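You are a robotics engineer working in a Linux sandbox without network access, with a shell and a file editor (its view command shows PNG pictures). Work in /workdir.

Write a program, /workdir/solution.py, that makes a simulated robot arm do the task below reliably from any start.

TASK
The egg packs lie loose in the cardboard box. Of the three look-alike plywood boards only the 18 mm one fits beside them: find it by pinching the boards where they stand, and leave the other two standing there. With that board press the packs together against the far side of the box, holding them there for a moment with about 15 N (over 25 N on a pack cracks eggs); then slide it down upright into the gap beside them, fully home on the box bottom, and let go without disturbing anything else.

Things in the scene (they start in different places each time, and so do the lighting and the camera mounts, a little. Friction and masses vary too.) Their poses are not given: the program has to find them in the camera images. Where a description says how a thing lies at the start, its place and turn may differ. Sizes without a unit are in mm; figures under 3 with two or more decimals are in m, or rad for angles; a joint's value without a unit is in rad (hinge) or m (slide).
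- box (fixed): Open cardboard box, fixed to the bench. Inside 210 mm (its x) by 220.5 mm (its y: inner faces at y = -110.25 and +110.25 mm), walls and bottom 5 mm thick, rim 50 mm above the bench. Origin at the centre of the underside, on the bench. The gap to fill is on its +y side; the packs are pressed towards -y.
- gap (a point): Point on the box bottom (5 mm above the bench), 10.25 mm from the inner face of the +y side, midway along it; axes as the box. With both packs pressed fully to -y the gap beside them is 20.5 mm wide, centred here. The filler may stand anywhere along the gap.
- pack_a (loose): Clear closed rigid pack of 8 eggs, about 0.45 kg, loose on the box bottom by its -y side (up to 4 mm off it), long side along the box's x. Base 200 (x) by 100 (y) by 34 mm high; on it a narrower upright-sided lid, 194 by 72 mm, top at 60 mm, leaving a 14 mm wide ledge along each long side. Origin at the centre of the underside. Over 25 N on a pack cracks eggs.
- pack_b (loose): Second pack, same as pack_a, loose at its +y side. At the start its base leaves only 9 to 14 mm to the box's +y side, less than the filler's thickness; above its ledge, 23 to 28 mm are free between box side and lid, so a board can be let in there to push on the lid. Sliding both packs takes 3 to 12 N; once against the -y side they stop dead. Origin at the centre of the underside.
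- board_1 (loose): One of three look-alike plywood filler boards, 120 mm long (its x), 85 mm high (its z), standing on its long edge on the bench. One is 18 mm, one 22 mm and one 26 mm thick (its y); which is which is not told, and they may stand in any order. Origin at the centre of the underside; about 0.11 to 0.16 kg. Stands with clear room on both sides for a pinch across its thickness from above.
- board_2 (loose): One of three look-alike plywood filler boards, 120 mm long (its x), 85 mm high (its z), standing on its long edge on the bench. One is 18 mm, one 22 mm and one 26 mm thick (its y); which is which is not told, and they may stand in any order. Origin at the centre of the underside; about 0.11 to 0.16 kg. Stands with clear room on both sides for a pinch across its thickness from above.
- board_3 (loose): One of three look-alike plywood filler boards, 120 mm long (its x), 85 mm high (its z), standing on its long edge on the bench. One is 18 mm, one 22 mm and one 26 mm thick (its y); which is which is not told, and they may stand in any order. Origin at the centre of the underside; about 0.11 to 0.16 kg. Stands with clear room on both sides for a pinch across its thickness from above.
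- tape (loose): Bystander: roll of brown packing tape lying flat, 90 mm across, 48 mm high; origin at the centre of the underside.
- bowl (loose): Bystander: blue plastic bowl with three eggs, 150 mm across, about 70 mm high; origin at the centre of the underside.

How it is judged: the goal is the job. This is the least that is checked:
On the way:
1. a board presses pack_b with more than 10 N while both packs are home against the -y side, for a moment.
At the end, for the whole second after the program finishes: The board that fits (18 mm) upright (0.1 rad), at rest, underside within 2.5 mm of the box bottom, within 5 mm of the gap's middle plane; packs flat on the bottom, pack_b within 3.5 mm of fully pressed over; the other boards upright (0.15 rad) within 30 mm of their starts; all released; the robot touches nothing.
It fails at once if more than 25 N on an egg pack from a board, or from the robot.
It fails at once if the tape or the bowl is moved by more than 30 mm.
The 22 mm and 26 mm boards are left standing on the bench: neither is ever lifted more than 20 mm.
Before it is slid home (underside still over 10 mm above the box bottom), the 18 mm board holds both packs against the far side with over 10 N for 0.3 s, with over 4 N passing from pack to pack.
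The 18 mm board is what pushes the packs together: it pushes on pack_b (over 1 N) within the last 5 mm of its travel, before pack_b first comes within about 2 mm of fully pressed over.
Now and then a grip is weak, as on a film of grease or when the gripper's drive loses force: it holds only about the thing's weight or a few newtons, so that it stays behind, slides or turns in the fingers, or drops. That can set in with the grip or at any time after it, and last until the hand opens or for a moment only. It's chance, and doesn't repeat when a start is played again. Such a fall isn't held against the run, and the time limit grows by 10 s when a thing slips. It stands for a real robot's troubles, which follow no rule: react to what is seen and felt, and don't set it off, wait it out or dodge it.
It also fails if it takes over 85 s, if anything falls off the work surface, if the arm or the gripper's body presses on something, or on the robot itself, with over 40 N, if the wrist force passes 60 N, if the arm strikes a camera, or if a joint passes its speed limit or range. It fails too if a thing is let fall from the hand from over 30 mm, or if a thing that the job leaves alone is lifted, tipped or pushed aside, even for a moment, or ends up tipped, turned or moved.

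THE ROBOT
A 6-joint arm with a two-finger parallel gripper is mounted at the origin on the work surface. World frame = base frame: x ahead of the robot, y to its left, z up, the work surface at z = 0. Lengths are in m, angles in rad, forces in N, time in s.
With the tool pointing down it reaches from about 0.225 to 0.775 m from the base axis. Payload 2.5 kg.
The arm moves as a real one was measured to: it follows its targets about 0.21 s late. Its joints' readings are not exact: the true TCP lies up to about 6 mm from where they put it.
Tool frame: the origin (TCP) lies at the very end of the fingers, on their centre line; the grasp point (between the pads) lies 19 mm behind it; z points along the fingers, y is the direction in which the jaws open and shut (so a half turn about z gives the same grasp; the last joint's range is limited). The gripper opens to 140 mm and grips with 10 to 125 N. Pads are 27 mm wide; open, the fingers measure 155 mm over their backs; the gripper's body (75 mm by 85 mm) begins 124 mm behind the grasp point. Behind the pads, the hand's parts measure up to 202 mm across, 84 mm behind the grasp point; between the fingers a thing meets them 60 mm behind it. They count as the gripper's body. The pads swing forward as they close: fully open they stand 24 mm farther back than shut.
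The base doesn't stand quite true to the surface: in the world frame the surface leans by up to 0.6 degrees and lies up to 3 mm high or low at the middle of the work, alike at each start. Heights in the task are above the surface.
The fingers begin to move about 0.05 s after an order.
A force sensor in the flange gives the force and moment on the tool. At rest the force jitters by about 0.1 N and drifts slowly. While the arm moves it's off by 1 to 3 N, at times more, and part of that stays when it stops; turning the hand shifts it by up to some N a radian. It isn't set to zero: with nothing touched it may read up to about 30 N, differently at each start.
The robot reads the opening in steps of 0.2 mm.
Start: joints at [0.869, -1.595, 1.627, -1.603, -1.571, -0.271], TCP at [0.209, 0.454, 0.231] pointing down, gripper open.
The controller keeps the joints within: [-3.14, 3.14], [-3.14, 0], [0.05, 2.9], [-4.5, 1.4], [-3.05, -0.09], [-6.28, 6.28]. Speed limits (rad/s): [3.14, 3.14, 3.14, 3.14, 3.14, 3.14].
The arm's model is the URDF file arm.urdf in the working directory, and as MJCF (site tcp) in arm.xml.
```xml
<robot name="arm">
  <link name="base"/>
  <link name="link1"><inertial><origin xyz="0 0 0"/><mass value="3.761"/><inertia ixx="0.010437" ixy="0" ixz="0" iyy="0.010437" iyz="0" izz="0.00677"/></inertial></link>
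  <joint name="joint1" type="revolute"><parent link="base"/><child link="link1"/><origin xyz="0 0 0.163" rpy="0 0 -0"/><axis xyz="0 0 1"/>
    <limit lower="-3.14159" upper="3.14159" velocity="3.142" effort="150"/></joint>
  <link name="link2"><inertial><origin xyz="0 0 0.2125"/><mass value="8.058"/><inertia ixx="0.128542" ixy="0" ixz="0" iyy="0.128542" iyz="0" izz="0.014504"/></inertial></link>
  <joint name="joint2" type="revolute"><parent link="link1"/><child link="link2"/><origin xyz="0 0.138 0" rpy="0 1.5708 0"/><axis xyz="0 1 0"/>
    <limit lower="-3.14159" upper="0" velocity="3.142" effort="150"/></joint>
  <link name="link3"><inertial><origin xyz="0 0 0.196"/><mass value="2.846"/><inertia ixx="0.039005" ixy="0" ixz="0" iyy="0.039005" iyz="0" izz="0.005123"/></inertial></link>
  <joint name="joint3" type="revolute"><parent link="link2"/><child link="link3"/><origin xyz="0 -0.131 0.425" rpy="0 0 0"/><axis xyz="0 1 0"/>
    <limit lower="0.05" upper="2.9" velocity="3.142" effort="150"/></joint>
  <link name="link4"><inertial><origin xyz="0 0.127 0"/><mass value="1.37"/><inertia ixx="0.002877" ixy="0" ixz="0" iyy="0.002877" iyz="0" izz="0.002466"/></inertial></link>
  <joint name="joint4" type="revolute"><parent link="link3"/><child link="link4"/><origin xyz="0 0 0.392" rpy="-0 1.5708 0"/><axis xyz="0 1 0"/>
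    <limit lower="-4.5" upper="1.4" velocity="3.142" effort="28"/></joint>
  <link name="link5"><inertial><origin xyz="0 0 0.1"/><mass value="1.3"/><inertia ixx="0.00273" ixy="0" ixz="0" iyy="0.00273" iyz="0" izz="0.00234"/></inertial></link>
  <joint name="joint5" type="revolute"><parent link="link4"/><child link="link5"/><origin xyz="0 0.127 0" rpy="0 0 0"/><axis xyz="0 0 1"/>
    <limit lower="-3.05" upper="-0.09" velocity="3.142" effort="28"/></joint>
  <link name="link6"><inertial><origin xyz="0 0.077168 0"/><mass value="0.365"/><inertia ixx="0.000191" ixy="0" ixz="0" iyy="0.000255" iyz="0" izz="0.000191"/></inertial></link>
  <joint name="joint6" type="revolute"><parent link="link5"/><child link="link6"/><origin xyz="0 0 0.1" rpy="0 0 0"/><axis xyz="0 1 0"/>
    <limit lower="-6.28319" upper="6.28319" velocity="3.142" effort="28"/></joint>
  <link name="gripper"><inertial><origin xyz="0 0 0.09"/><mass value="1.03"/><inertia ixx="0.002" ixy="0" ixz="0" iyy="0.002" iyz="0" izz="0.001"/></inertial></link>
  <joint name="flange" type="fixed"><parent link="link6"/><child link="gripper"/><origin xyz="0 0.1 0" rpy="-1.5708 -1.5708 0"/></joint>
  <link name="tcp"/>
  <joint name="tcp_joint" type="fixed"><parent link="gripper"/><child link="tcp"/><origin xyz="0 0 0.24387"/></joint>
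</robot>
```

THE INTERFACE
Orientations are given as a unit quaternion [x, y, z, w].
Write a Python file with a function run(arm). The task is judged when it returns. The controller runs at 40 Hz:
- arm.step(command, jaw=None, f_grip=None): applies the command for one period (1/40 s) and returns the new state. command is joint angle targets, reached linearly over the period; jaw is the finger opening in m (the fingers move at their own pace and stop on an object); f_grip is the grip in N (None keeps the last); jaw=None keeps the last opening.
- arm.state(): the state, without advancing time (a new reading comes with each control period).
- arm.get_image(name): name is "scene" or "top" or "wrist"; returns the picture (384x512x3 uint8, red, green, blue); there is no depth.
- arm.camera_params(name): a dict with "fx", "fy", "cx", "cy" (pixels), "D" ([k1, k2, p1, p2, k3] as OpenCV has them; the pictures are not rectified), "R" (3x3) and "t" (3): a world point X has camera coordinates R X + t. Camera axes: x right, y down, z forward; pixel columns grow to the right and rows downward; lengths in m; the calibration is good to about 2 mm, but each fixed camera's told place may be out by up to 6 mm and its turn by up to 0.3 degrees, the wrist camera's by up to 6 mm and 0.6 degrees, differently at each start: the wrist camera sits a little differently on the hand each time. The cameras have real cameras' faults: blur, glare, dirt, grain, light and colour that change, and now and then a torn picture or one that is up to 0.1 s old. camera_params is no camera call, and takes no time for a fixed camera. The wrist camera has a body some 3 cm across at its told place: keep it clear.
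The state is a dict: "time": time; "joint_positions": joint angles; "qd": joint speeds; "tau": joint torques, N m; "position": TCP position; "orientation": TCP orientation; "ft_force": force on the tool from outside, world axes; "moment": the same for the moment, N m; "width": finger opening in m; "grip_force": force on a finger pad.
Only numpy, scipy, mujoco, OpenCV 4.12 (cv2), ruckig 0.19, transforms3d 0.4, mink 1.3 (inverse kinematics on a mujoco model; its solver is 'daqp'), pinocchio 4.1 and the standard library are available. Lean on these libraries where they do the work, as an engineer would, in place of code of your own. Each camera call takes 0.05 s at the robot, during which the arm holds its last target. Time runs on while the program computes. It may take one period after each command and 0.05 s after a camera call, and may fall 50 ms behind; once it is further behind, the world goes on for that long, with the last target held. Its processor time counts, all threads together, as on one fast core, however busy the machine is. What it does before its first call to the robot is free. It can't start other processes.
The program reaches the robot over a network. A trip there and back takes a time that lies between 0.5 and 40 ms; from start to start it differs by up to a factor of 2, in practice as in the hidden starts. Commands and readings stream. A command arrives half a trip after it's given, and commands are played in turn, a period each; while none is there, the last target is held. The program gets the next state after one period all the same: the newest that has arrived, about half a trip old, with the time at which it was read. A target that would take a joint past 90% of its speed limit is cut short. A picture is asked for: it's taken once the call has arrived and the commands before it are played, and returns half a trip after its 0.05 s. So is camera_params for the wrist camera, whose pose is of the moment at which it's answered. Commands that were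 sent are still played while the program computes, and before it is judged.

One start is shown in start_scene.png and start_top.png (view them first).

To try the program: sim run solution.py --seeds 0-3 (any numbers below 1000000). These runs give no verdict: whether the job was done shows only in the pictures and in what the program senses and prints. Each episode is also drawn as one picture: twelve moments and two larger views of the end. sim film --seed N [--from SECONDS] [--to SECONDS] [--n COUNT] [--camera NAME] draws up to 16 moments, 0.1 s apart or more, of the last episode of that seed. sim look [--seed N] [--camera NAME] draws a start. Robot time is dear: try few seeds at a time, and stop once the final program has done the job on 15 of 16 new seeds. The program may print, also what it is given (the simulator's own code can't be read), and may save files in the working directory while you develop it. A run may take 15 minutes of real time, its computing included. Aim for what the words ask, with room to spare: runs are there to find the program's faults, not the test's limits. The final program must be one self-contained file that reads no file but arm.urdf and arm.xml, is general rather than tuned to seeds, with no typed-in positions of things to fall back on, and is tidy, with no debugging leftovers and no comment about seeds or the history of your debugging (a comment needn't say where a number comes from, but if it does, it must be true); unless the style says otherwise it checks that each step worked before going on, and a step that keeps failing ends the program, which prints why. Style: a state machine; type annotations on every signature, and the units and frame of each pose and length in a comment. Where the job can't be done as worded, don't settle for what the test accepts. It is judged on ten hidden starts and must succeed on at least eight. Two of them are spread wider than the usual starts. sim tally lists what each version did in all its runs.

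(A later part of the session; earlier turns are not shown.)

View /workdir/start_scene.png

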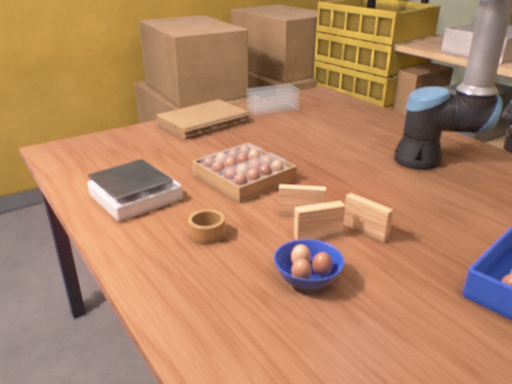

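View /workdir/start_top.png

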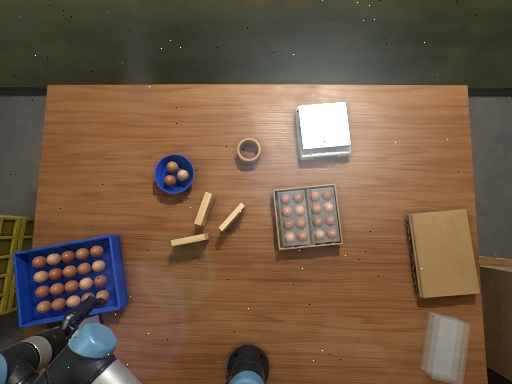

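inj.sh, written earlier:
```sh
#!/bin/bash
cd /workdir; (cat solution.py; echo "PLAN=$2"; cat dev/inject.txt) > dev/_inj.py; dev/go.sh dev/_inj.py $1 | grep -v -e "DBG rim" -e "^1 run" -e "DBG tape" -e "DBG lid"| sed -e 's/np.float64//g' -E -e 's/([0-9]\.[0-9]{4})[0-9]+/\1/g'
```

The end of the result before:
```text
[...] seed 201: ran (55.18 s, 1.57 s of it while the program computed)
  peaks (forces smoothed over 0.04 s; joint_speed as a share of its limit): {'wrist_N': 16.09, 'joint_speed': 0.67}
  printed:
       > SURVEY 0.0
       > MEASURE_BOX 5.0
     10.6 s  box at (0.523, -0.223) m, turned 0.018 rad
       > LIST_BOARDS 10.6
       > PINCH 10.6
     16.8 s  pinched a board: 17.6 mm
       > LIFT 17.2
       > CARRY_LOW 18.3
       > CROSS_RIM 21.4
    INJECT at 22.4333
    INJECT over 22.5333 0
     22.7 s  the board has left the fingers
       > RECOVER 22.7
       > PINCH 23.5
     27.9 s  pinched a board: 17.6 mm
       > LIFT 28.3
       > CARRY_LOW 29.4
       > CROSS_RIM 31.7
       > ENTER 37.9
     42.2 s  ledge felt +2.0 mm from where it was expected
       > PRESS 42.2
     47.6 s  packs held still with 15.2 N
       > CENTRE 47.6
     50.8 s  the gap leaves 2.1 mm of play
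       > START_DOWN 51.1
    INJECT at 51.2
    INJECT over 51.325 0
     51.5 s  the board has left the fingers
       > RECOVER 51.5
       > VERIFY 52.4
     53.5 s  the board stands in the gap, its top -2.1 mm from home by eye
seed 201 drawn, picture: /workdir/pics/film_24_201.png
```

```bash
cd /workdir; dev/inj.sh 202 '[("CROSS_RIM",0.72,2,0.0182)]'; dev/inj.sh 203 '[];plan_low_route=lambda *a: []'; sim tally | tail -5
```

View /workdir/pics/film_24_201.png

```text
seed 202: ran (50.53 s, 1.46 s of it while the program computed)
  peaks (forces smoothed over 0.04 s; joint_speed as a share of its limit): {'wrist_N': 16.13, 'joint_speed': 0.66}
  printed:
       > SURVEY 0.0
       > MEASURE_BOX 5.0
     10.7 s  box at (0.417, -0.335) m, turned 0.067 rad
       > LIST_BOARDS 10.7
       > PINCH 10.7
     16.9 s  pinched a board: 17.8 mm
       > LIFT 17.4
       > CARRY_LOW 18.5
       > CROSS_RIM 23.0
    INJECT at 23.9333
    INJECT over 23.9833 0
       > ENTER 26.6
     31.3 s  ledge felt +0.6 mm from where it was expected
       > PRESS 31.3
     36.6 s  packs held still with 14.8 N
       > CENTRE 36.6
     39.8 s  the gap leaves 2.2 mm of play
       > START_DOWN 40.1
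       > SEAT 42.4
     46.4 s  bottom felt +0.0 mm from where it was expected
       > RELEASE 46.4
       > VERIFY 47.8
     48.9 s  the board stands in the gap, its top -1.0 mm from home by eye
seed 202 drawn, picture: /workdir/pics/film_25_202.png
seed 203: ran (47.9 s, 1.26 s of it while the program computed)
  peaks (forces smoothed over 0.04 s; joint_speed as a share of its limit): {'wrist_N': 15.12, 'joint_speed': 0.67}
  printed:
       > SURVEY 0.0
       > MEASURE_BOX 5.1
     10.6 s  box at (0.607, -0.131) m, turned -0.119 rad
       > LIST_BOARDS 10.6
       > PINCH 10.6
     16.6 s  pinched a board: 17.8 mm
       > LIFT 17.0
       > CARRY_HIGH 18.2
       > ENTER 21.0
     28.4 s  ledge felt +0.9 mm from where it was expected
       > PRESS 28.4
     33.7 s  packs held still with 15.4 N
       > CENTRE 33.7
     37.0 s  the gap leaves 2.4 mm of play
       > START_DOWN 37.4
       > SEAT 39.6
     43.7 s  bottom felt +0.0 mm from where it was expected
       > RELEASE 43.7
       > VERIFY 45.1
     46.2 s  the board stands in the gap, its top -1.0 mm from home by eye
seed 203 drawn, picture: /workdir/pics/film_26_203.png
version 8, dev/_run.py: 1 runs, on seeds 200; peak wrist force 15 N, highest fall 0 mm, largest shift of a thing to be left alone 0 mm
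version 9, dev/_run.py: 1 runs, on seeds 201; peak wrist force 16 N, highest fall 19 mm, largest shift of a thing to be left alone 0 mm
version 10, dev/_run.py: 1 runs, on seeds 202; peak wrist force 16 N, highest fall 0 mm, largest shift of a thing to be left alone 0 mm
version 11, dev/_run.py: 1 runs, on seeds 203; peak wrist force 15 N, highest fall 0 mm, largest shift of a thing to be left alone 0 mm
The program as it stands hasn't run.
```

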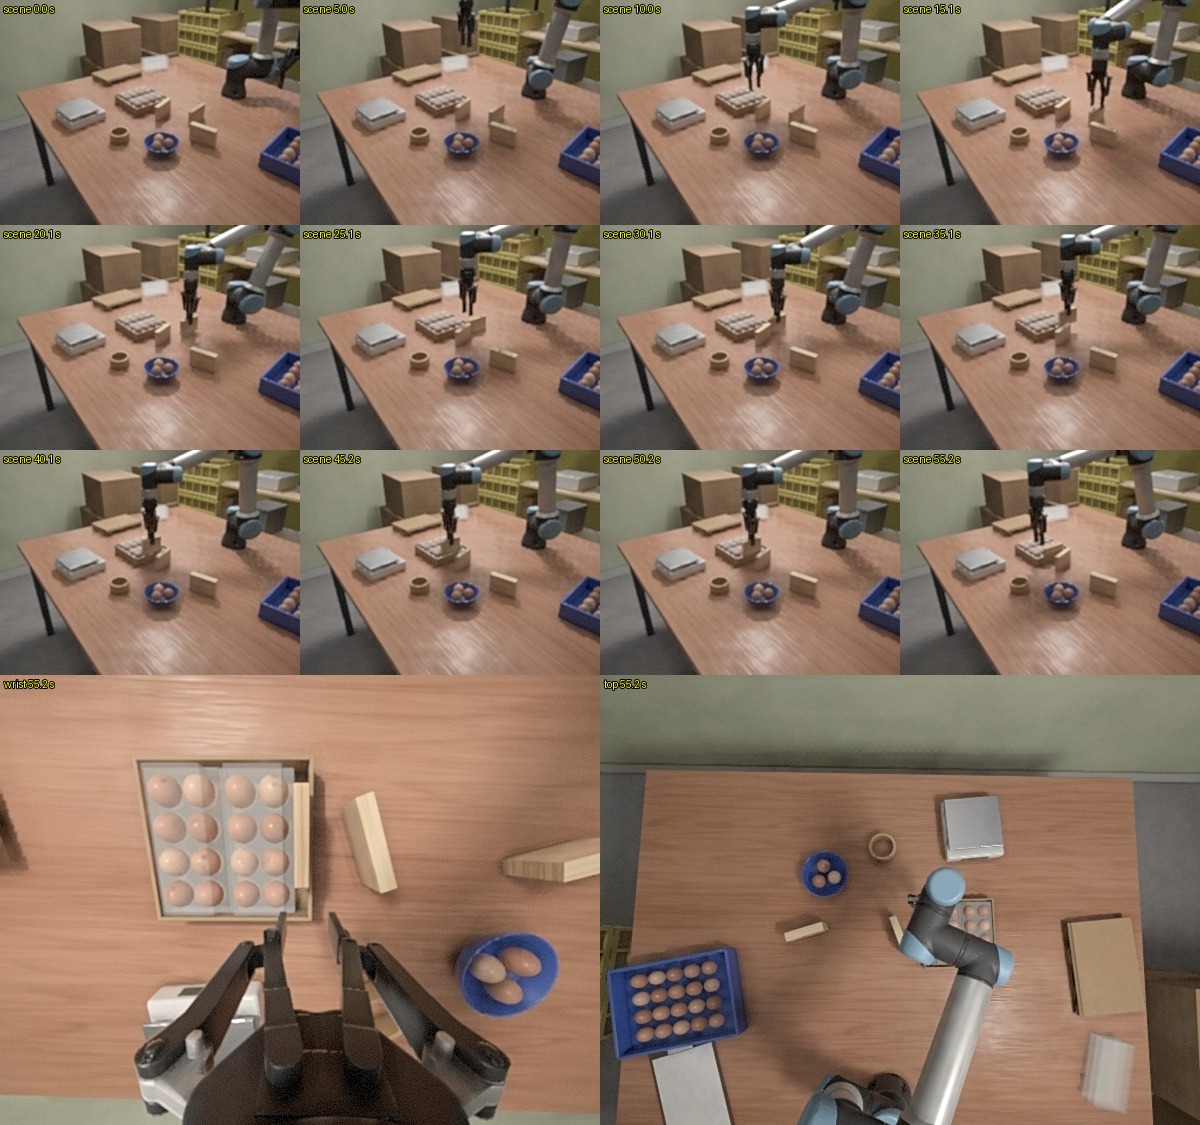

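```bash
cd /workdir; dev/inj.sh 202 '[("CROSS_RIM",0.72,3,0.0183)]'; sed -n '/^class State/,$p' solution.py
```

```text
seed 202: ran (68.04 s, 1.5 s of it while the program computed)
  peaks (forces smoothed over 0.04 s; joint_speed as a share of its limit): {'wrist_N': 28.03, 'joint_speed': 0.66}
  printed:
       > SURVEY 0.0
       > MEASURE_BOX 5.0
     10.7 s  box at (0.417, -0.335) m, turned 0.067 rad
       > LIST_BOARDS 10.7
       > PINCH 10.7
     16.8 s  pinched a board: 17.8 mm
       > LIFT 17.3
       > CARRY_LOW 18.4
       > CROSS_RIM 22.9
    INJECT at 23.8333
    INJECT over 23.9083 0
     25.7 s  the board hangs too low to pass the rim
       > SET_DOWN 26.3
     26.3 s  the board has slipped: setting it down for a new grip
       > PINCH 32.8
     37.1 s  pinched a board: 17.6 mm
       > LIFT 37.6
       > CARRY_LOW 38.7
       > CROSS_RIM 40.4
       > ENTER 44.1
     48.8 s  ledge felt +0.6 mm from where it was expected
       > PRESS 48.8
     54.1 s  packs held still with 14.8 N
       > CENTRE 54.1
     57.3 s  the gap leaves 2.1 mm of play
       > START_DOWN 57.6
       > SEAT 59.8
     63.9 s  bottom felt -0.1 mm from where it was expected
       > RELEASE 63.9
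       > VERIFY 65.3
     66.4 s  the board stands in the gap, its top -1.0 mm from home by eye
seed 202 drawn, picture: /workdir/pics/film_27_202.png
class State(Enum):
    SURVEY = auto()
    MEASURE_BOX = auto()
    LIST_BOARDS = auto()
    PINCH = auto()
    LIFT = auto()
    CARRY_LOW = auto()
    CROSS_RIM = auto()
    CARRY_HIGH = auto()
    SET_DOWN = auto()
    ENTER = auto()
    REGRIP = auto()
    PRESS = auto()
    CENTRE = auto()
    BACK_TO_LEDGE = auto()
    START_DOWN = auto()
    SEAT = auto()
    RELEASE = auto()
    VERIFY = auto()
    RECOVER = auto()
    DONE = auto()


class Job:
    """The state machine: each state is the method of its name, and returns the next state."""

    def __init__(self, robot: Robot) -> None:
        self.robot = robot
        self.views: list[View] = []  # of the whole area
        self.mount_error = np.zeros(2)  # m, the camera's told place less its true one, along CAMERA_XY's axes
        self.bench_z = 0.0  # m, world height of the bench
        self.box = AREA  # the box's frame, once it is found
        self.untried: list[Spot] = []  # boards still to be pinched, in turn
        self.rejected: list[Spot] = []  # boards known not to be the one
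        self.route: list[Spot] = []
        self.far_end = slice(0)  # the part of far_end_contrast that held the board's end when it was taken
        self.ledge_z = 0.0  # m, world height of the TCP with the held board on pack_b's ledge
        self.lid_y = 0.0  # m, box frame, the TCP with the held board just touching the pressed pack's lid
        self.box_measured = False
        self.filler_known = False
        self.pressed = False
        self.bottom_felt = False
        self.alarms = 0  # slips reported by the camera

    def run(self) -> None:
        state, visits = State.SURVEY, Counter[State]()
        while state is not State.DONE:
            visits[state] += 1
            if visits[state] > (MAX_PINCHES if state is State.PINCH else MAX_TRIES):
                raise Failure(f"{state.name} keeps failing")
            try:
                state = getattr(self, state.name.lower())()
            except BoardLost:
                self.say("the board has left the fingers")
                state = State.RECOVER

    def say(self, text: str) -> None:
        """Report progress, with the time."""
        print(f"{self.robot.state['time']:5.1f} s  {text}")

    def tcp_z(self, underside: float) -> float:
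        """World height (m) of the TCP that puts a held board's underside this high (m) above the bench."""
        return self.bench_z + underside + BOARD_HEIGHT - GRIP_DEPTH

    def box_y(self, place: Array) -> float:
        """The box-frame y (m) of a world place (m)."""
        return float(self.box.local(place[:2])[1])

    @property
    def to_wall(self) -> Array:
        """The box's +y axis, world frame."""
        return np.append(self.box.axes[:, 1], 0.0)

    def shift_to_y(self, y: float, speed: float) -> None:
        """Move the hand across the box to a box-frame y (m), at up to `speed` (m/s)."""
        self.robot.shift((y - self.box_y(self.robot.pose)) * self.to_wall, speed)

    def corrected(self, view: View) -> View:
        """The view with the camera at its true place on the hand."""
        right = view.rotation[0]
        heading = Spot(0.0, 0.0, np.arctan2(right[0], -right[1]))
        return replace(view, centre=view.centre - np.append(heading.axes @ self.mount_error, 0.0))

    def look_from(self, spot: Spot, height: float) -> View:
        """Take the TCP to a spot, `height` (m) above the bench, and look."""
        self.robot.move(spot.pose(self.bench_z + height), FREE_SPEED)
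        return self.corrected(self.robot.look())

    def looks_down_at(self, spot: Spot) -> Iterator[tuple[Spot, View]]:
        """Look from right above a board-like spot, with the hand either way round as far as the reach allows.

        Yields the spot, turned as the hand is, and the view.
        """
        for twin in spot.twins(self.robot.pose[3])[:2]:
            if in_reach(twin.xy) and in_reach(under_camera(twin).xy):
                yield twin, self.look_from(under_camera(twin), HOVER_HEIGHT)

    def survey(self) -> State:
        """Look over the bench and find the box."""
        self.views = [self.look_from(Spot(x, y, 0.0), SURVEY_HEIGHT) for x, y in SURVEY_STATIONS]
        if self.box_measured:
            return State.LIST_BOARDS
        box = find_box(self.views)
        if box is None:
            self.say("no box in sight")
            return State.SURVEY
        self.box = box
        return State.MEASURE_BOX

    def measure_box(self) -> State:
        """Fit the rim from two sides; the camera's mounting error changes sign with the half turn."""
        fits = []
        for turn in (np.pi / 2, -np.pi / 2):
            station = under_camera(self.box.shifted(0.0, 0.0, turn).shifted(-0.035, 0.0))
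            fits.append(fit_rim(self.look_from(station, HOVER_HEIGHT), self.box, RIM_HEIGHT))
        a, b = fits
        mount_error = station.axes.T @ (b.spot.xy - a.spot.xy) / 2
        if (min(a.strength, b.strength) < 0.25 or np.linalg.norm(mount_error) > 0.014
                or abs(a.spot.yaw - b.spot.yaw) > 0.015 or abs(a.z - b.z) > 0.006):
            self.say("the two views of the rim disagree")
            return State.SURVEY
        self.mount_error = mount_error
        self.box = Spot(*(a.spot.xy + b.spot.xy) / 2, (a.spot.yaw + b.spot.yaw) / 2)
        self.bench_z = (a.z + b.z) / 2 - RIM_HEIGHT
        self.views = [self.corrected(view) for view in self.views]
        self.box_measured = True
        self.say(f"box at ({self.box.x:.3f}, {self.box.y:.3f}) m, turned {self.box.yaw:.3f} rad")
        return State.LIST_BOARDS

    def list_boards(self) -> State:
        """Queue the three clearest boards for pinching, the thinnest-looking first, and doubtful ones after them."""
        found = find_boards(self.views, self.bench_z, self.box)
        self.untried = [board.spot for board in sorted(found[:3], key=lambda board: board.width) + found[3:]
                        if all(np.linalg.norm(board.spot.xy - other.xy) > 0.03 for other in self.rejected)]
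        if self.untried:
            return State.PINCH
        if self.filler_known:
            raise Failure("the 18 mm board was dropped and no longer stands anywhere in sight")
        self.say("no standing board left to try")
        return State.SURVEY

    def pinch(self) -> State:
        """Pinch the next board where it stands; keep hold of it if it is the one that fits."""
        robot = self.robot
        if not self.untried:
            return State.SURVEY
        tops = (fit_top(view, guess, self.bench_z + BOARD_HEIGHT, reach=0.08)
                for guess, view in self.looks_down_at(self.untried.pop(0)))
        top = next((fit for fit in tops if fit.strength > 0.04), None)
        if top is None:
            self.say("no standing board to reach here")
            return State.PINCH
        robot.move(top.spot.pose(self.bench_z + BOARD_HEIGHT + 0.025), FREE_SPEED)
        robot.wait(0.2)
        robot.rise_to(self.tcp_z(0.0), 0.12)
        robot.settle()
        thickness = robot.pinch()
        self.say(f"pinched a board: {1000 * thickness:.1f} mm")
        if abs(thickness - FILLER) < 0.002:
            self.filler_known = True
            self.rejected += self.untried
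            self.untried = []
            robot.tighten()
            return State.LIFT
        robot.open(PINCH_OPENING)
        robot.rise_to(self.bench_z + HOVER_HEIGHT)
        robot.wait(0.1)
        if FILLER < thickness < THICKEST + 0.002:
            self.rejected.append(top.spot)
        else:
            self.untried.append(top.spot)
        return State.PINCH

    def clearances(self) -> tuple[Clearance, Clearance] | None:
        """Room round the bystanders and the other boards, without and with the box; None if some weren't seen."""
        tape = find_tape(self.views, self.bench_z)
        if tape is None or len(self.rejected) < 2:
            return None
        blue_or_unseen = np.isnan(area_map(self.views, self.bench_z + 0.06))
        blocked = cv2.morphologyEx(blue_or_unseen.astype(np.uint8), cv2.MORPH_OPEN, np.ones((3, 3))) > 0
        outlines = [other.corners(BOARD_LENGTH / 2, THICKEST / 2) for other in self.rejected]
        outlines.append(np.array([tape.shifted(0.0, 0.0, a).shifted(TAPE_RADIUS, 0.0).xy
                                  for a in np.linspace(0, 2 * np.pi, 24)]))
        box = self.box.corners(BOX_INNER[0] / 2 + WALL, BOX_INNER[1] / 2 + WALL)
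        return Clearance(blocked, outlines), Clearance(blocked, [*outlines, box])

    def held_contrast(self) -> Array:
        """Look at the far end of the held board."""
        robot = self.robot
        return far_end_contrast(self.corrected(robot.look()), robot.spot, robot.pose[2] + GRIP_DEPTH)

    def has_slipped(self) -> bool:
        """Whether the grip feels weak, or the board's far end has left its place in the picture."""
        if self.robot.grip_is_weak():
            return True
        if self.alarms >= MAX_ALARMS or self.held_contrast()[self.far_end].max() > 0.09:
            return False
        self.alarms += 1
        return True

    def lift(self) -> State:
        """Lift the board just off the bench, see that it came along, and choose its way to the box."""
        edge = 8 + int(self.held_contrast()[8:-8].argmax())
        self.far_end = slice(edge - 4, edge + 5)
        self.robot.rise_to(self.tcp_z(LOW_CARRY))
        if self.has_slipped():
            return State.SET_DOWN
        clearances = self.clearances()
        self.route = plan_low_route(self.robot.spot, self.box, *clearances) if clearances else []
        return State.CARRY_LOW if self.route else State.CARRY_HIGH

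    def carry_low(self) -> State:
        """Bring the board round the other things to the box's side."""
        robot = self.robot
        robot.tare()
        for spot in self.route:
            if not robot.move(spot.pose(robot.pose[2]), CARRY_SPEED, lambda: robot.sensed(4)[0][2] > 6.0):
                return State.SET_DOWN
            robot.wait(0.15)
        return State.SET_DOWN if self.has_slipped() else State.CROSS_RIM

    def cross_rim(self) -> State:
        """Raise the board over the rim, to above the slot between the box's wall and pack_b's lid."""
        robot = self.robot
        robot.tare()
        robot.rise_to(self.tcp_z(RIM_CARRY))
        robot.wait(0.15)
        beside = robot.pose.copy()
        way = np.append(self.box.shifted(0.0, SLOT_Y + 0.003).xy - beside[:2], 0.0)
        distance = float(np.linalg.norm(way))
        if robot.feel(way / distance, distance, 0.04, 4.0) is not None:
            self.say("the board hangs too low to pass the rim")
            robot.move(beside, CARRY_SPEED)
            return State.SET_DOWN
        self.shift_to_y(SLOT_Y, 0.02)
        return State.ENTER

    def carry_high(self) -> State:
        """Bring the board over everything to above the slot, for want of a way round."""
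        robot = self.robot
        robot.rise_to(self.tcp_z(HIGH_CARRY), 0.3)
        robot.wait(0.1)
        slot = self.box.shifted(0.0, SLOT_Y).twins(robot.pose[3])[0]
        robot.move(slot.pose(robot.pose[2]), 0.4)
        robot.wait(0.2)
        robot.rise_to(self.tcp_z(LEDGE_HEIGHT + GRIP_DEPTH))
        return State.ENTER

    def set_down(self) -> State:
        """Stand a badly held board on the bench below, to take it afresh."""
        robot = self.robot
        self.say("the board has slipped: setting it down for a new grip")
        robot.tare()
        robot.feel(-UP, robot.pose[2] - self.tcp_z(0.0), 0.012, 4.0)
        robot.settle()
        robot.open(PINCH_OPENING)
        robot.rise_to(self.bench_z + HOVER_HEIGHT + 0.02)
        self.untried.insert(0, robot.spot)
        return State.PINCH

    def enter(self) -> State:
        """Lower the board until it touches pack_b's ledge; an early touch shows that it has slipped."""
        robot = self.robot
        robot.tare()
        expected = self.tcp_z(LEDGE_HEIGHT)
        touch = robot.feel(-UP, robot.pose[2] - expected + 0.008)
        if touch is None:
            self.say("no ledge felt: the board slides in the fingers")
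            return State.REGRIP
        self.say(f"ledge felt {1000 * (touch[2] - expected):+.1f} mm from where it was expected")
        if touch[2] > expected + 0.006 or robot.grip_is_weak():
            return State.REGRIP
        self.ledge_z = float(touch[2])
        return State.PRESS

    def regrip(self) -> State:
        """Let the board stand on the ledge between barely open fingers, and take it again at the right height."""
        robot = self.robot
        self.say("gripping the board again on the ledge")
        robot.open(RELEASE_OPENING)
        robot.rise_to(self.tcp_z(LEDGE_HEIGHT), 0.04)
        robot.settle()
        if abs(robot.pinch() - FILLER) > 0.002:
            raise BoardLost
        robot.rise_to(robot.pose[2] + 0.002, 0.02)
        robot.tighten()
        robot.rise_to(robot.pose[2] + 0.003, 0.02)
        return State.ENTER

    def press(self) -> State:
        """Push on pack_b's lid until both packs stand still, and hold them there with PRESS_FORCE."""
        robot = self.robot
        robot.rise_to(self.ledge_z + 0.004, 0.03)
        robot.tare()
        home_y = GAP_Y - GAP_WIDTH / 2 - LEDGE_WIDTH + FILLER / 2  # m, box frame, the TCP with the packs home
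        aim = PRESS_FORCE + 2.0  # N; aiming high keeps heavy packs moving until the force is first reached
        held: deque[float] = deque(maxlen=round(1.0 / PERIOD))  # m, box frame, the board's y while the force holds
        for _ in range(round(14.0 / PERIOD)):
            force, moment, place = robot.sensed(3)
            push, board_y = float(force @ self.to_wall), self.box_y(place + FLEX * force)
            if robot.grip_is_weak() or board_y < home_y - 0.006:
                self.say("the board gives way in the fingers")
                self.shift_to_y(max(board_y, home_y) + 0.002, 0.05)
                robot.tare()
                robot.feel(-UP, robot.pose[2] - self.ledge_z)
                return State.REGRIP
            if push > PRESS_FORCE - 1.0:
                aim = PRESS_FORCE
            held.append(board_y)
            if abs(push - PRESS_FORCE) > 2.0:
                held.clear()
            if len(held) == held.maxlen and np.ptp(held) < 0.0003:
                self.lid_y = float(np.mean(held))
                self.pressed = True
                self.say(f"packs held still with {robot.sensed(10)[0] @ self.to_wall:.1f} N")
                return State.CENTRE
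            velocity = -np.clip(0.0004 * (aim - push), -TOUCH_SPEED, TOUCH_SPEED) * self.to_wall  # m/s, world frame
            turn_rate = 0.0  # rad/s
            if push > 7.0:  # lay the board flat on the lid, and don't let it drag the pack down
                velocity += 0.00008 * force[2] * UP
                turn_rate = 0.015 * moment[2]
            robot.step(robot.pose + PERIOD * np.append(velocity, turn_rate))
        self.say("the packs did not come to rest under the pressing force")
        self.lid_y = board_y
        self.shift_to_y(board_y + 0.003, 0.02)
        return State.BACK_TO_LEDGE

    def centre(self) -> State:
        """Back off to touch the box's wall, check from the stroke that the gap is open, and centre over it."""
        robot = self.robot
        self.shift_to_y(self.lid_y + LEDGE_WIDTH - 0.001, 0.02)
        robot.tare()
        touch = robot.feel(self.to_wall, 0.008, 0.004)
        if touch is None:
            self.say("no wall felt")
            return State.BACK_TO_LEDGE
        wall_y = self.box_y(touch)
        play = wall_y - self.lid_y - LEDGE_WIDTH
        self.say(f"the gap leaves {1000 * play:.1f} mm of play")
        if play < 0.0008:
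            return State.BACK_TO_LEDGE
        self.shift_to_y(wall_y - min(play, GAP_WIDTH - FILLER) / 2, 0.01)
        return State.START_DOWN

    def back_to_ledge(self) -> State:
        """Return to above the ledge to press again, unless the board has already sunk into the gap."""
        robot = self.robot
        robot.rise_to(self.ledge_z + 0.008, 0.03)
        robot.tare()
        if robot.feel(-self.to_wall, self.box_y(robot.pose) - self.lid_y - 0.003, 0.01) is None:
            return State.ENTER
        return State.SEAT

    def start_down(self) -> State:
        """Ease the board's lower edge past the ledge."""
        robot = self.robot
        robot.tare()
        if robot.feel(-UP, robot.pose[2] - self.ledge_z + 0.004, force=3.0) is None:
            return State.SEAT
        self.say("the board caught at the mouth of the gap")
        return State.BACK_TO_LEDGE

    def seat(self) -> State:
        """Slide the board down the gap until it meets the box's bottom."""
        robot = self.robot
        home_z = self.ledge_z - LEDGE_HEIGHT + WALL
        touch = robot.feel(-UP, robot.pose[2] - home_z - 0.003, 0.011, 6.0)
        if touch is None:
            touch = robot.feel(-UP, 0.007, force=4.0)
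        if touch is None:
            self.say("no bottom felt: the board slides in the fingers")
        else:
            self.bottom_felt = abs(touch[2] - home_z) < 0.002
            self.say(f"bottom felt {1000 * (touch[2] - home_z):+.1f} mm from where it was expected")
        return State.RELEASE

    def release(self) -> State:
        """Let go without touching the lid, and rise clear."""
        self.robot.open(RELEASE_OPENING)
        self.robot.rise_to(self.bench_z + HOVER_HEIGHT, 0.12)
        self.robot.open(PINCH_OPENING)
        return State.VERIFY

    def verify(self) -> State:
        """See that the board stands home in the gap, from the other side too if a shadow hides an end."""
        home_z = self.bench_z + WALL + BOARD_HEIGHT
        for gap, view in self.looks_down_at(self.box.shifted(0.0, GAP_Y)):
            top = fit_in_gap(view, gap, home_z)
            if top.strength > 0.04 and abs(top.z - home_z) < 0.008:
                self.say(f"the board stands in the gap, its top {1000 * (top.z - home_z):+.1f} mm from home by eye")
                return State.DONE
        if self.bottom_felt:
            self.say("the board was felt home, but the camera could not confirm it")
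            return State.DONE
        self.say("the board isn't in the gap")
        return State.SURVEY

    def recover(self) -> State:
        """Get the empty hand clear, and look for the board: in the gap, or where it was lost."""
        robot = self.robot
        lost_at = robot.state["position"][:2]
        robot.rise_to(max(robot.pose[2], self.bench_z + HOVER_HEIGHT + 0.02))
        robot.open(PINCH_OPENING)
        if np.abs(self.box.local(lost_at)).max() < BOX_INNER[1] / 2 + WALL:
            return State.VERIFY if self.pressed else State.SURVEY
        self.untried.insert(0, Spot(*lost_at, robot.pose[3]))
        return State.PINCH


def run(arm: Any) -> None:
    """Do the job, or print why it can't go on."""
    cv2.setNumThreads(1)
    try:
        Job(Robot(arm)).run()
    except Failure as failure:
        print(f"Stopped: {failure}")
```

```bash
cd /workdir; python - <<'E'
s=open('solution.py').read()
def rep(a,b):
    global s
    assert s.count(a)==1,(s.count(a),a); s=s.replace(a,b)
rep("self.box = AREA  # the box's frame, once it is found","self.box: Spot  # the box's frame; SURVEY finds it")
rep("self.route: list[Spot] = []\n","self.route: list[Spot] = []  # the low way to the box's side\n")
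rep("edge = 8 + int(self.held_contrast()[8:-8].argmax())\n        self.far_end = slice(edge - 4, edge + 5)","edge = 8 + int(self.held_contrast()[8:-8].argmax())  # in FINE cells\n        self.far_end = slice(edge - 4, edge + 5)")
open('solution.py','w').write(s)
E
sim run solution.py --seeds 300-307 | grep -v -e "printed:" -e " box at"
```

```text
seed 300: ran (48.59 s, 1.36 s of it while the program computed)
  peaks (forces smoothed over 0.04 s; joint_speed as a share of its limit): {'wrist_N': 16.2, 'joint_speed': 0.66}
     16.4 s  pinched a board: 17.6 mm
     29.3 s  ledge felt +0.5 mm from where it was expected
     34.6 s  packs held still with 15.2 N
     37.9 s  the gap leaves 2.3 mm of play
     44.5 s  bottom felt -0.0 mm from where it was expected
     47.0 s  the board stands in the gap, its top -2.1 mm from home by eye
seed 301: ran (49.79 s, 1.35 s of it while the program computed)
  peaks (forces smoothed over 0.04 s; joint_speed as a share of its limit): {'wrist_N': 16.33, 'joint_speed': 0.66}
     16.7 s  pinched a board: 17.6 mm
     30.7 s  ledge felt -1.9 mm from where it was expected
     36.0 s  packs held still with 15.1 N
     39.1 s  the gap leaves 2.0 mm of play
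     45.7 s  bottom felt -0.1 mm from where it was expected
     48.2 s  the board stands in the gap, its top -2.1 mm from home by eye
seed 302: ran (49.11 s, 1.31 s of it while the program computed)
  peaks (forces smoothed over 0.04 s; joint_speed as a share of its limit): {'wrist_N': 16.0, 'joint_speed': 0.66}
     16.4 s  pinched a board: 17.6 mm
     29.8 s  ledge felt -0.8 mm from where it was expected
     35.1 s  packs held still with 15.1 N
     38.4 s  the gap leaves 2.3 mm of play
     45.0 s  bottom felt +0.0 mm from where it was expected
     47.5 s  the board stands in the gap, its top -1.0 mm from home by eye
seed 303: ran (48.81 s, 1.6 s of it while the program computed)
  peaks (forces smoothed over 0.04 s; joint_speed as a share of its limit): {'wrist_N': 16.27, 'joint_speed': 0.7}
     16.9 s  pinched a board: 17.6 mm
     29.5 s  ledge felt -2.7 mm from where it was expected
     34.8 s  packs held still with 15.3 N
     38.0 s  the gap leaves 2.2 mm of play
     44.8 s  bottom felt -0.0 mm from where it was expected
     47.2 s  the board stands in the gap, its top +0.7 mm from home by eye
seed 304: ran (60.04 s, 1.44 s of it while the program computed)
  peaks (forces smoothed over 0.04 s; joint_speed as a share of its limit): {'wrist_N': 15.99, 'joint_speed': 0.66}
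     17.0 s  pinched a board: 17.8 mm
     18.2 s  the board has slipped: setting it down for a new grip
     25.8 s  pinched a board: 17.6 mm
     40.7 s  ledge felt +0.4 mm from where it was expected
     46.1 s  packs held still with 15.4 N
     49.3 s  the gap leaves 2.2 mm of play
     55.9 s  bottom felt -0.0 mm from where it was expected
     58.4 s  the board stands in the gap, its top -2.1 mm from home by eye
seed 305: ran (48.58 s, 1.38 s of it while the program computed)
  peaks (forces smoothed over 0.04 s; joint_speed as a share of its limit): {'wrist_N': 16.78, 'joint_speed': 0.67}
     16.8 s  pinched a board: 17.6 mm
     29.3 s  ledge felt +0.2 mm from where it was expected
     34.6 s  packs held still with 15.5 N
     37.8 s  the gap leaves 2.1 mm of play
     44.5 s  bottom felt -0.0 mm from where it was expected
     47.0 s  the board stands in the gap, its top -1.0 mm from home by eye
seed 306: ran (49.85 s, 1.34 s of it while the program computed)
  peaks (forces smoothed over 0.04 s; joint_speed as a share of its limit): {'wrist_N': 16.57, 'joint_speed': 0.66}
     16.7 s  pinched a board: 17.6 mm
     30.8 s  ledge felt -2.3 mm from where it was expected
     36.1 s  packs held still with 14.9 N
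     39.2 s  the gap leaves 2.1 mm of play
     45.8 s  bottom felt +0.0 mm from where it was expected
     48.3 s  the board stands in the gap, its top -1.0 mm from home by eye
seed 307: ran (48.88 s, 1.32 s of it while the program computed)
  peaks (forces smoothed over 0.04 s; joint_speed as a share of its limit): {'wrist_N': 14.8, 'joint_speed': 0.66}
     16.7 s  pinched a board: 17.6 mm
     29.6 s  ledge felt +1.7 mm from where it was expected
     34.9 s  packs held still with 14.8 N
     38.1 s  the gap leaves 2.2 mm of play
     44.8 s  bottom felt -0.0 mm from where it was expected
     47.3 s  the board stands in the gap, its top -2.1 mm from home by eye
seed 300 drawn, picture: /workdir/pics/film_35_300.png
seed 301 drawn, picture: /workdir/pics/film_35_301.png
seed 302 drawn, picture: /workdir/pics/film_35_302.png
seed 303 drawn, picture: /workdir/pics/film_35_303.png
seed 304 drawn, picture: /workdir/pics/film_35_304.png
seed 305 drawn, picture: /workdir/pics/film_35_305.png
seed 306 drawn, picture: /workdir/pics/film_35_306.png
seed 307 drawn, picture: /workdir/pics/film_35_307.png
8 run
```

```bash
cd /workdir; sim run solution.py --seeds 308-315 | grep -v -e "printed:" -e " box at" -e drawn; sim tally | tail -2; python -c "
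import cv2,glob,numpy as np
P=[]
for s in range(300,316):
    im=cv2.imread(glob.glob(f'pics/film_*_{s}.png')[0]); a=cv2.resize(im[675:1000,:600],(500,270)); b=np.hstack([im[50:190,30:280],im[500:640,930:1180]])
    p=np.vstack([a,b]); cv2.putText(p,str(s),(5,25),0,.8,(255,255,255),2); P.append(p)
cv2.imwrite('m.png',np.vstack([np.hstack(P[i:i+4]) for i in range(0,16,4)]))"
```

View /workdir/m.png

```text
seed 308: ran (48.82 s, 1.38 s of it while the program computed)
  peaks (forces smoothed over 0.04 s; joint_speed as a share of its limit): {'wrist_N': 15.83, 'joint_speed': 0.68}
     16.9 s  pinched a board: 17.6 mm
     29.5 s  ledge felt -0.2 mm from where it was expected
     34.8 s  packs held still with 15.6 N
     38.1 s  the gap leaves 2.2 mm of play
     44.7 s  bottom felt -0.0 mm from where it was expected
     47.2 s  the board stands in the gap, its top -1.0 mm from home by eye
seed 309: ran (49.75 s, 1.28 s of it while the program computed)
  peaks (forces smoothed over 0.04 s; joint_speed as a share of its limit): {'wrist_N': 15.84, 'joint_speed': 0.66}
     16.6 s  pinched a board: 17.8 mm
     30.6 s  ledge felt -2.6 mm from where it was expected
     35.9 s  packs held still with 14.5 N
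     39.0 s  the gap leaves 2.1 mm of play
     45.7 s  bottom felt +0.0 mm from where it was expected
     48.2 s  the board stands in the gap, its top +1.2 mm from home by eye
seed 310: ran (48.73 s, 1.48 s of it while the program computed)
  peaks (forces smoothed over 0.04 s; joint_speed as a share of its limit): {'wrist_N': 15.77, 'joint_speed': 0.67}
     17.0 s  pinched a board: 17.6 mm
     29.5 s  ledge felt -0.8 mm from where it was expected
     34.8 s  packs held still with 15.0 N
     38.0 s  the gap leaves 2.1 mm of play
     44.6 s  bottom felt -0.0 mm from where it was expected
     47.1 s  the board stands in the gap, its top -1.0 mm from home by eye
seed 311: ran (49.36 s, 1.39 s of it while the program computed)
  peaks (forces smoothed over 0.04 s; joint_speed as a share of its limit): {'wrist_N': 15.92, 'joint_speed': 0.66}
     16.4 s  pinched a board: 17.6 mm
     30.0 s  ledge felt +0.8 mm from where it was expected
     35.3 s  packs held still with 15.4 N
     38.6 s  the gap leaves 2.4 mm of play
     45.3 s  bottom felt +0.0 mm from where it was expected
     47.8 s  the board stands in the gap, its top -2.1 mm from home by eye
seed 312: ran (71.72 s, 1.43 s of it while the program computed)
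  peaks (forces smoothed over 0.04 s; joint_speed as a share of its limit): {'wrist_N': 16.06, 'joint_speed': 0.67}
     16.5 s  pinched a board: 17.6 mm
     21.4 s  the board has slipped: setting it down for a new grip
     28.8 s  pinched a board: 17.6 mm
     40.8 s  ledge felt +7.3 mm from where it was expected
     40.8 s  gripping the board again on the ledge
     47.2 s  no ledge felt: the board slides in the fingers
     47.2 s  gripping the board again on the ledge
     52.3 s  ledge felt +0.2 mm from where it was expected
     57.6 s  packs held still with 15.6 N
     60.9 s  the gap leaves 2.3 mm of play
     67.6 s  bottom felt +0.0 mm from where it was expected
     70.1 s  the board stands in the gap, its top -1.0 mm from home by eye
seed 313: ran (49.14 s, 1.42 s of it while the program computed)
  peaks (forces smoothed over 0.04 s; joint_speed as a share of its limit): {'wrist_N': 15.96, 'joint_speed': 0.66}
     17.0 s  pinched a board: 17.6 mm
     29.5 s  ledge felt +1.7 mm from where it was expected
     34.9 s  packs held still with 15.2 N
     38.3 s  the gap leaves 2.5 mm of play
     45.0 s  bottom felt -0.0 mm from where it was expected
     47.5 s  the board stands in the gap, its top +0.1 mm from home by eye
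seed 314: ran (60.79 s, 1.39 s of it while the program computed)
  peaks (forces smoothed over 0.04 s; joint_speed as a share of its limit): {'wrist_N': 16.18, 'joint_speed': 0.67}
     17.0 s  pinched a board: 17.6 mm
     18.2 s  the board has slipped: setting it down for a new grip
     25.7 s  pinched a board: 17.6 mm
     41.3 s  ledge felt -1.8 mm from where it was expected
     46.7 s  packs held still with 15.4 N
     49.9 s  the gap leaves 2.1 mm of play
     56.6 s  bottom felt -0.1 mm from where it was expected
     59.2 s  the board stands in the gap, its top -2.1 mm from home by eye
seed 315: ran (50.86 s, 1.38 s of it while the program computed)
  peaks (forces smoothed over 0.04 s; joint_speed as a share of its limit): {'wrist_N': 16.79, 'joint_speed': 0.66}
     16.9 s  pinched a board: 17.6 mm
     31.5 s  ledge felt -1.3 mm from where it was expected
     36.9 s  packs held still with 15.3 N
     40.1 s  the gap leaves 2.0 mm of play
     46.7 s  bottom felt +0.0 mm from where it was expected
     49.2 s  the board stands in the gap, its top +0.1 mm from home by eye
8 run
version 12, dev/_run.py: 1 runs, on seeds 202; peak wrist force 28 N, highest fall 1 mm, largest shift of a thing to be left alone 0 mm
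version 13, solution.py as it stands: 16 runs, on seeds 300-315; peak wrist force 17 N, highest fall 0 mm, largest shift of a thing to be left alone 0 mm
```

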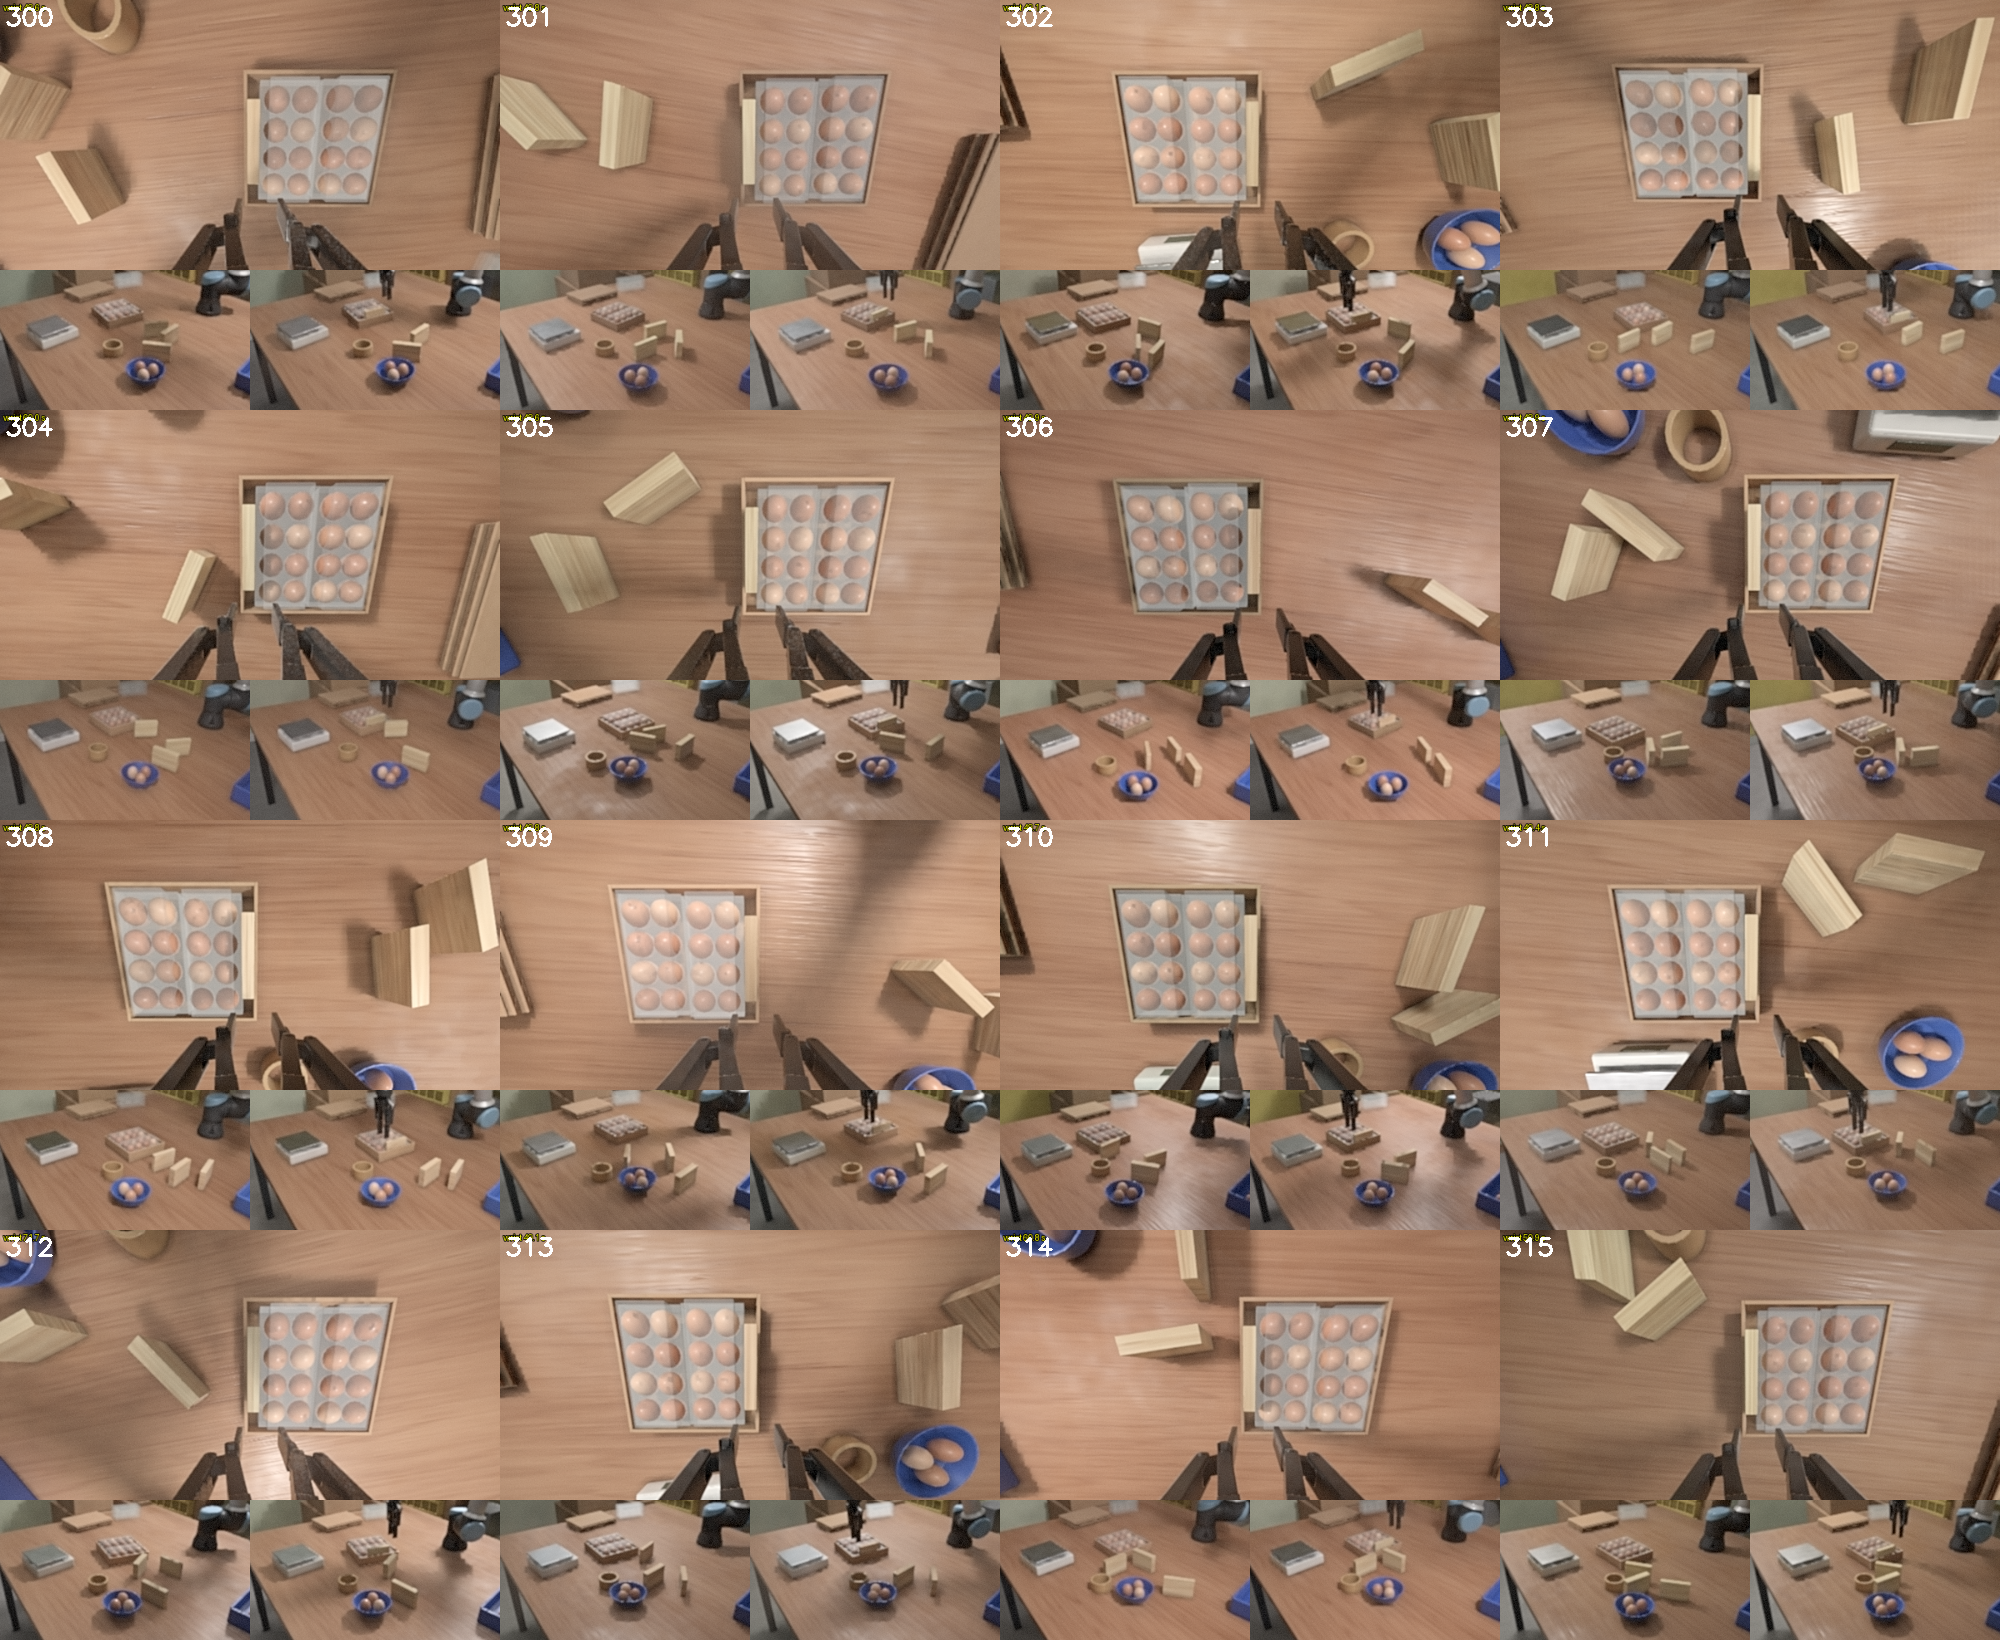

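```bash
cd /workdir; sim film --seed 312 --from 31 --to 53 --n 16 --camera wrist; python - <<'E'
import ast
t=ast.parse(open('/workdir/solution.py').read())
print([f.name for f in ast.walk(t) if isinstance(f,ast.FunctionDef) and (f.returns is None or any(a.annotation is None and a.arg!='self' for a in f.args.args))])
E
grep -n -i -e seed -e dbg -e "open(" solution.py; wc -l solution.py; cp $(ls -t pics/*.png | head -1) m.png
```

View /workdir/m.png

```text
picture: /workdir/pics/part_0_312.png
[]
567:    def open(self, opening: float) -> None:
751:        robot.open(PINCH_OPENING)
842:        robot.open(PINCH_OPENING)
866:        robot.open(RELEASE_OPENING)
965:        self.robot.open(RELEASE_OPENING)
967:        self.robot.open(PINCH_OPENING)
989:        robot.open(PINCH_OPENING)
1002 solution.py
```

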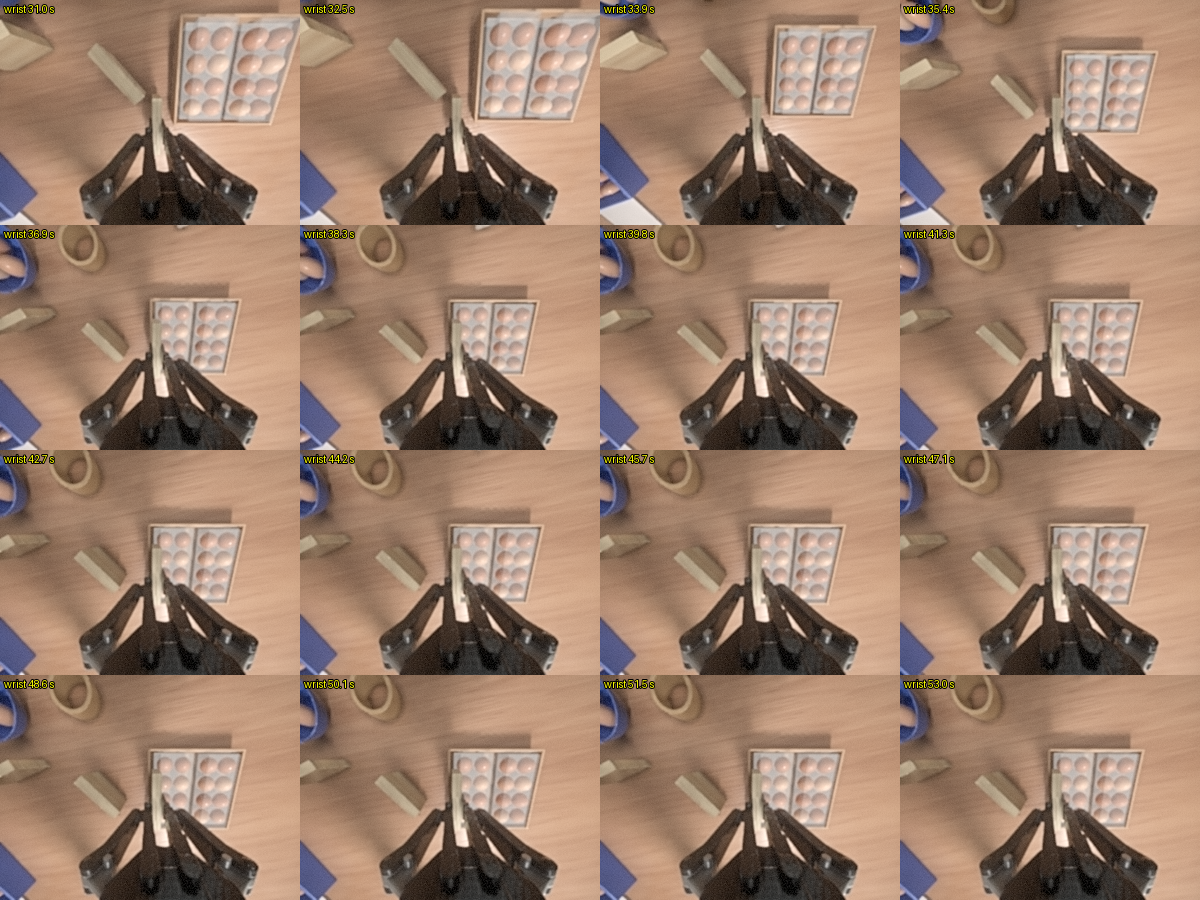

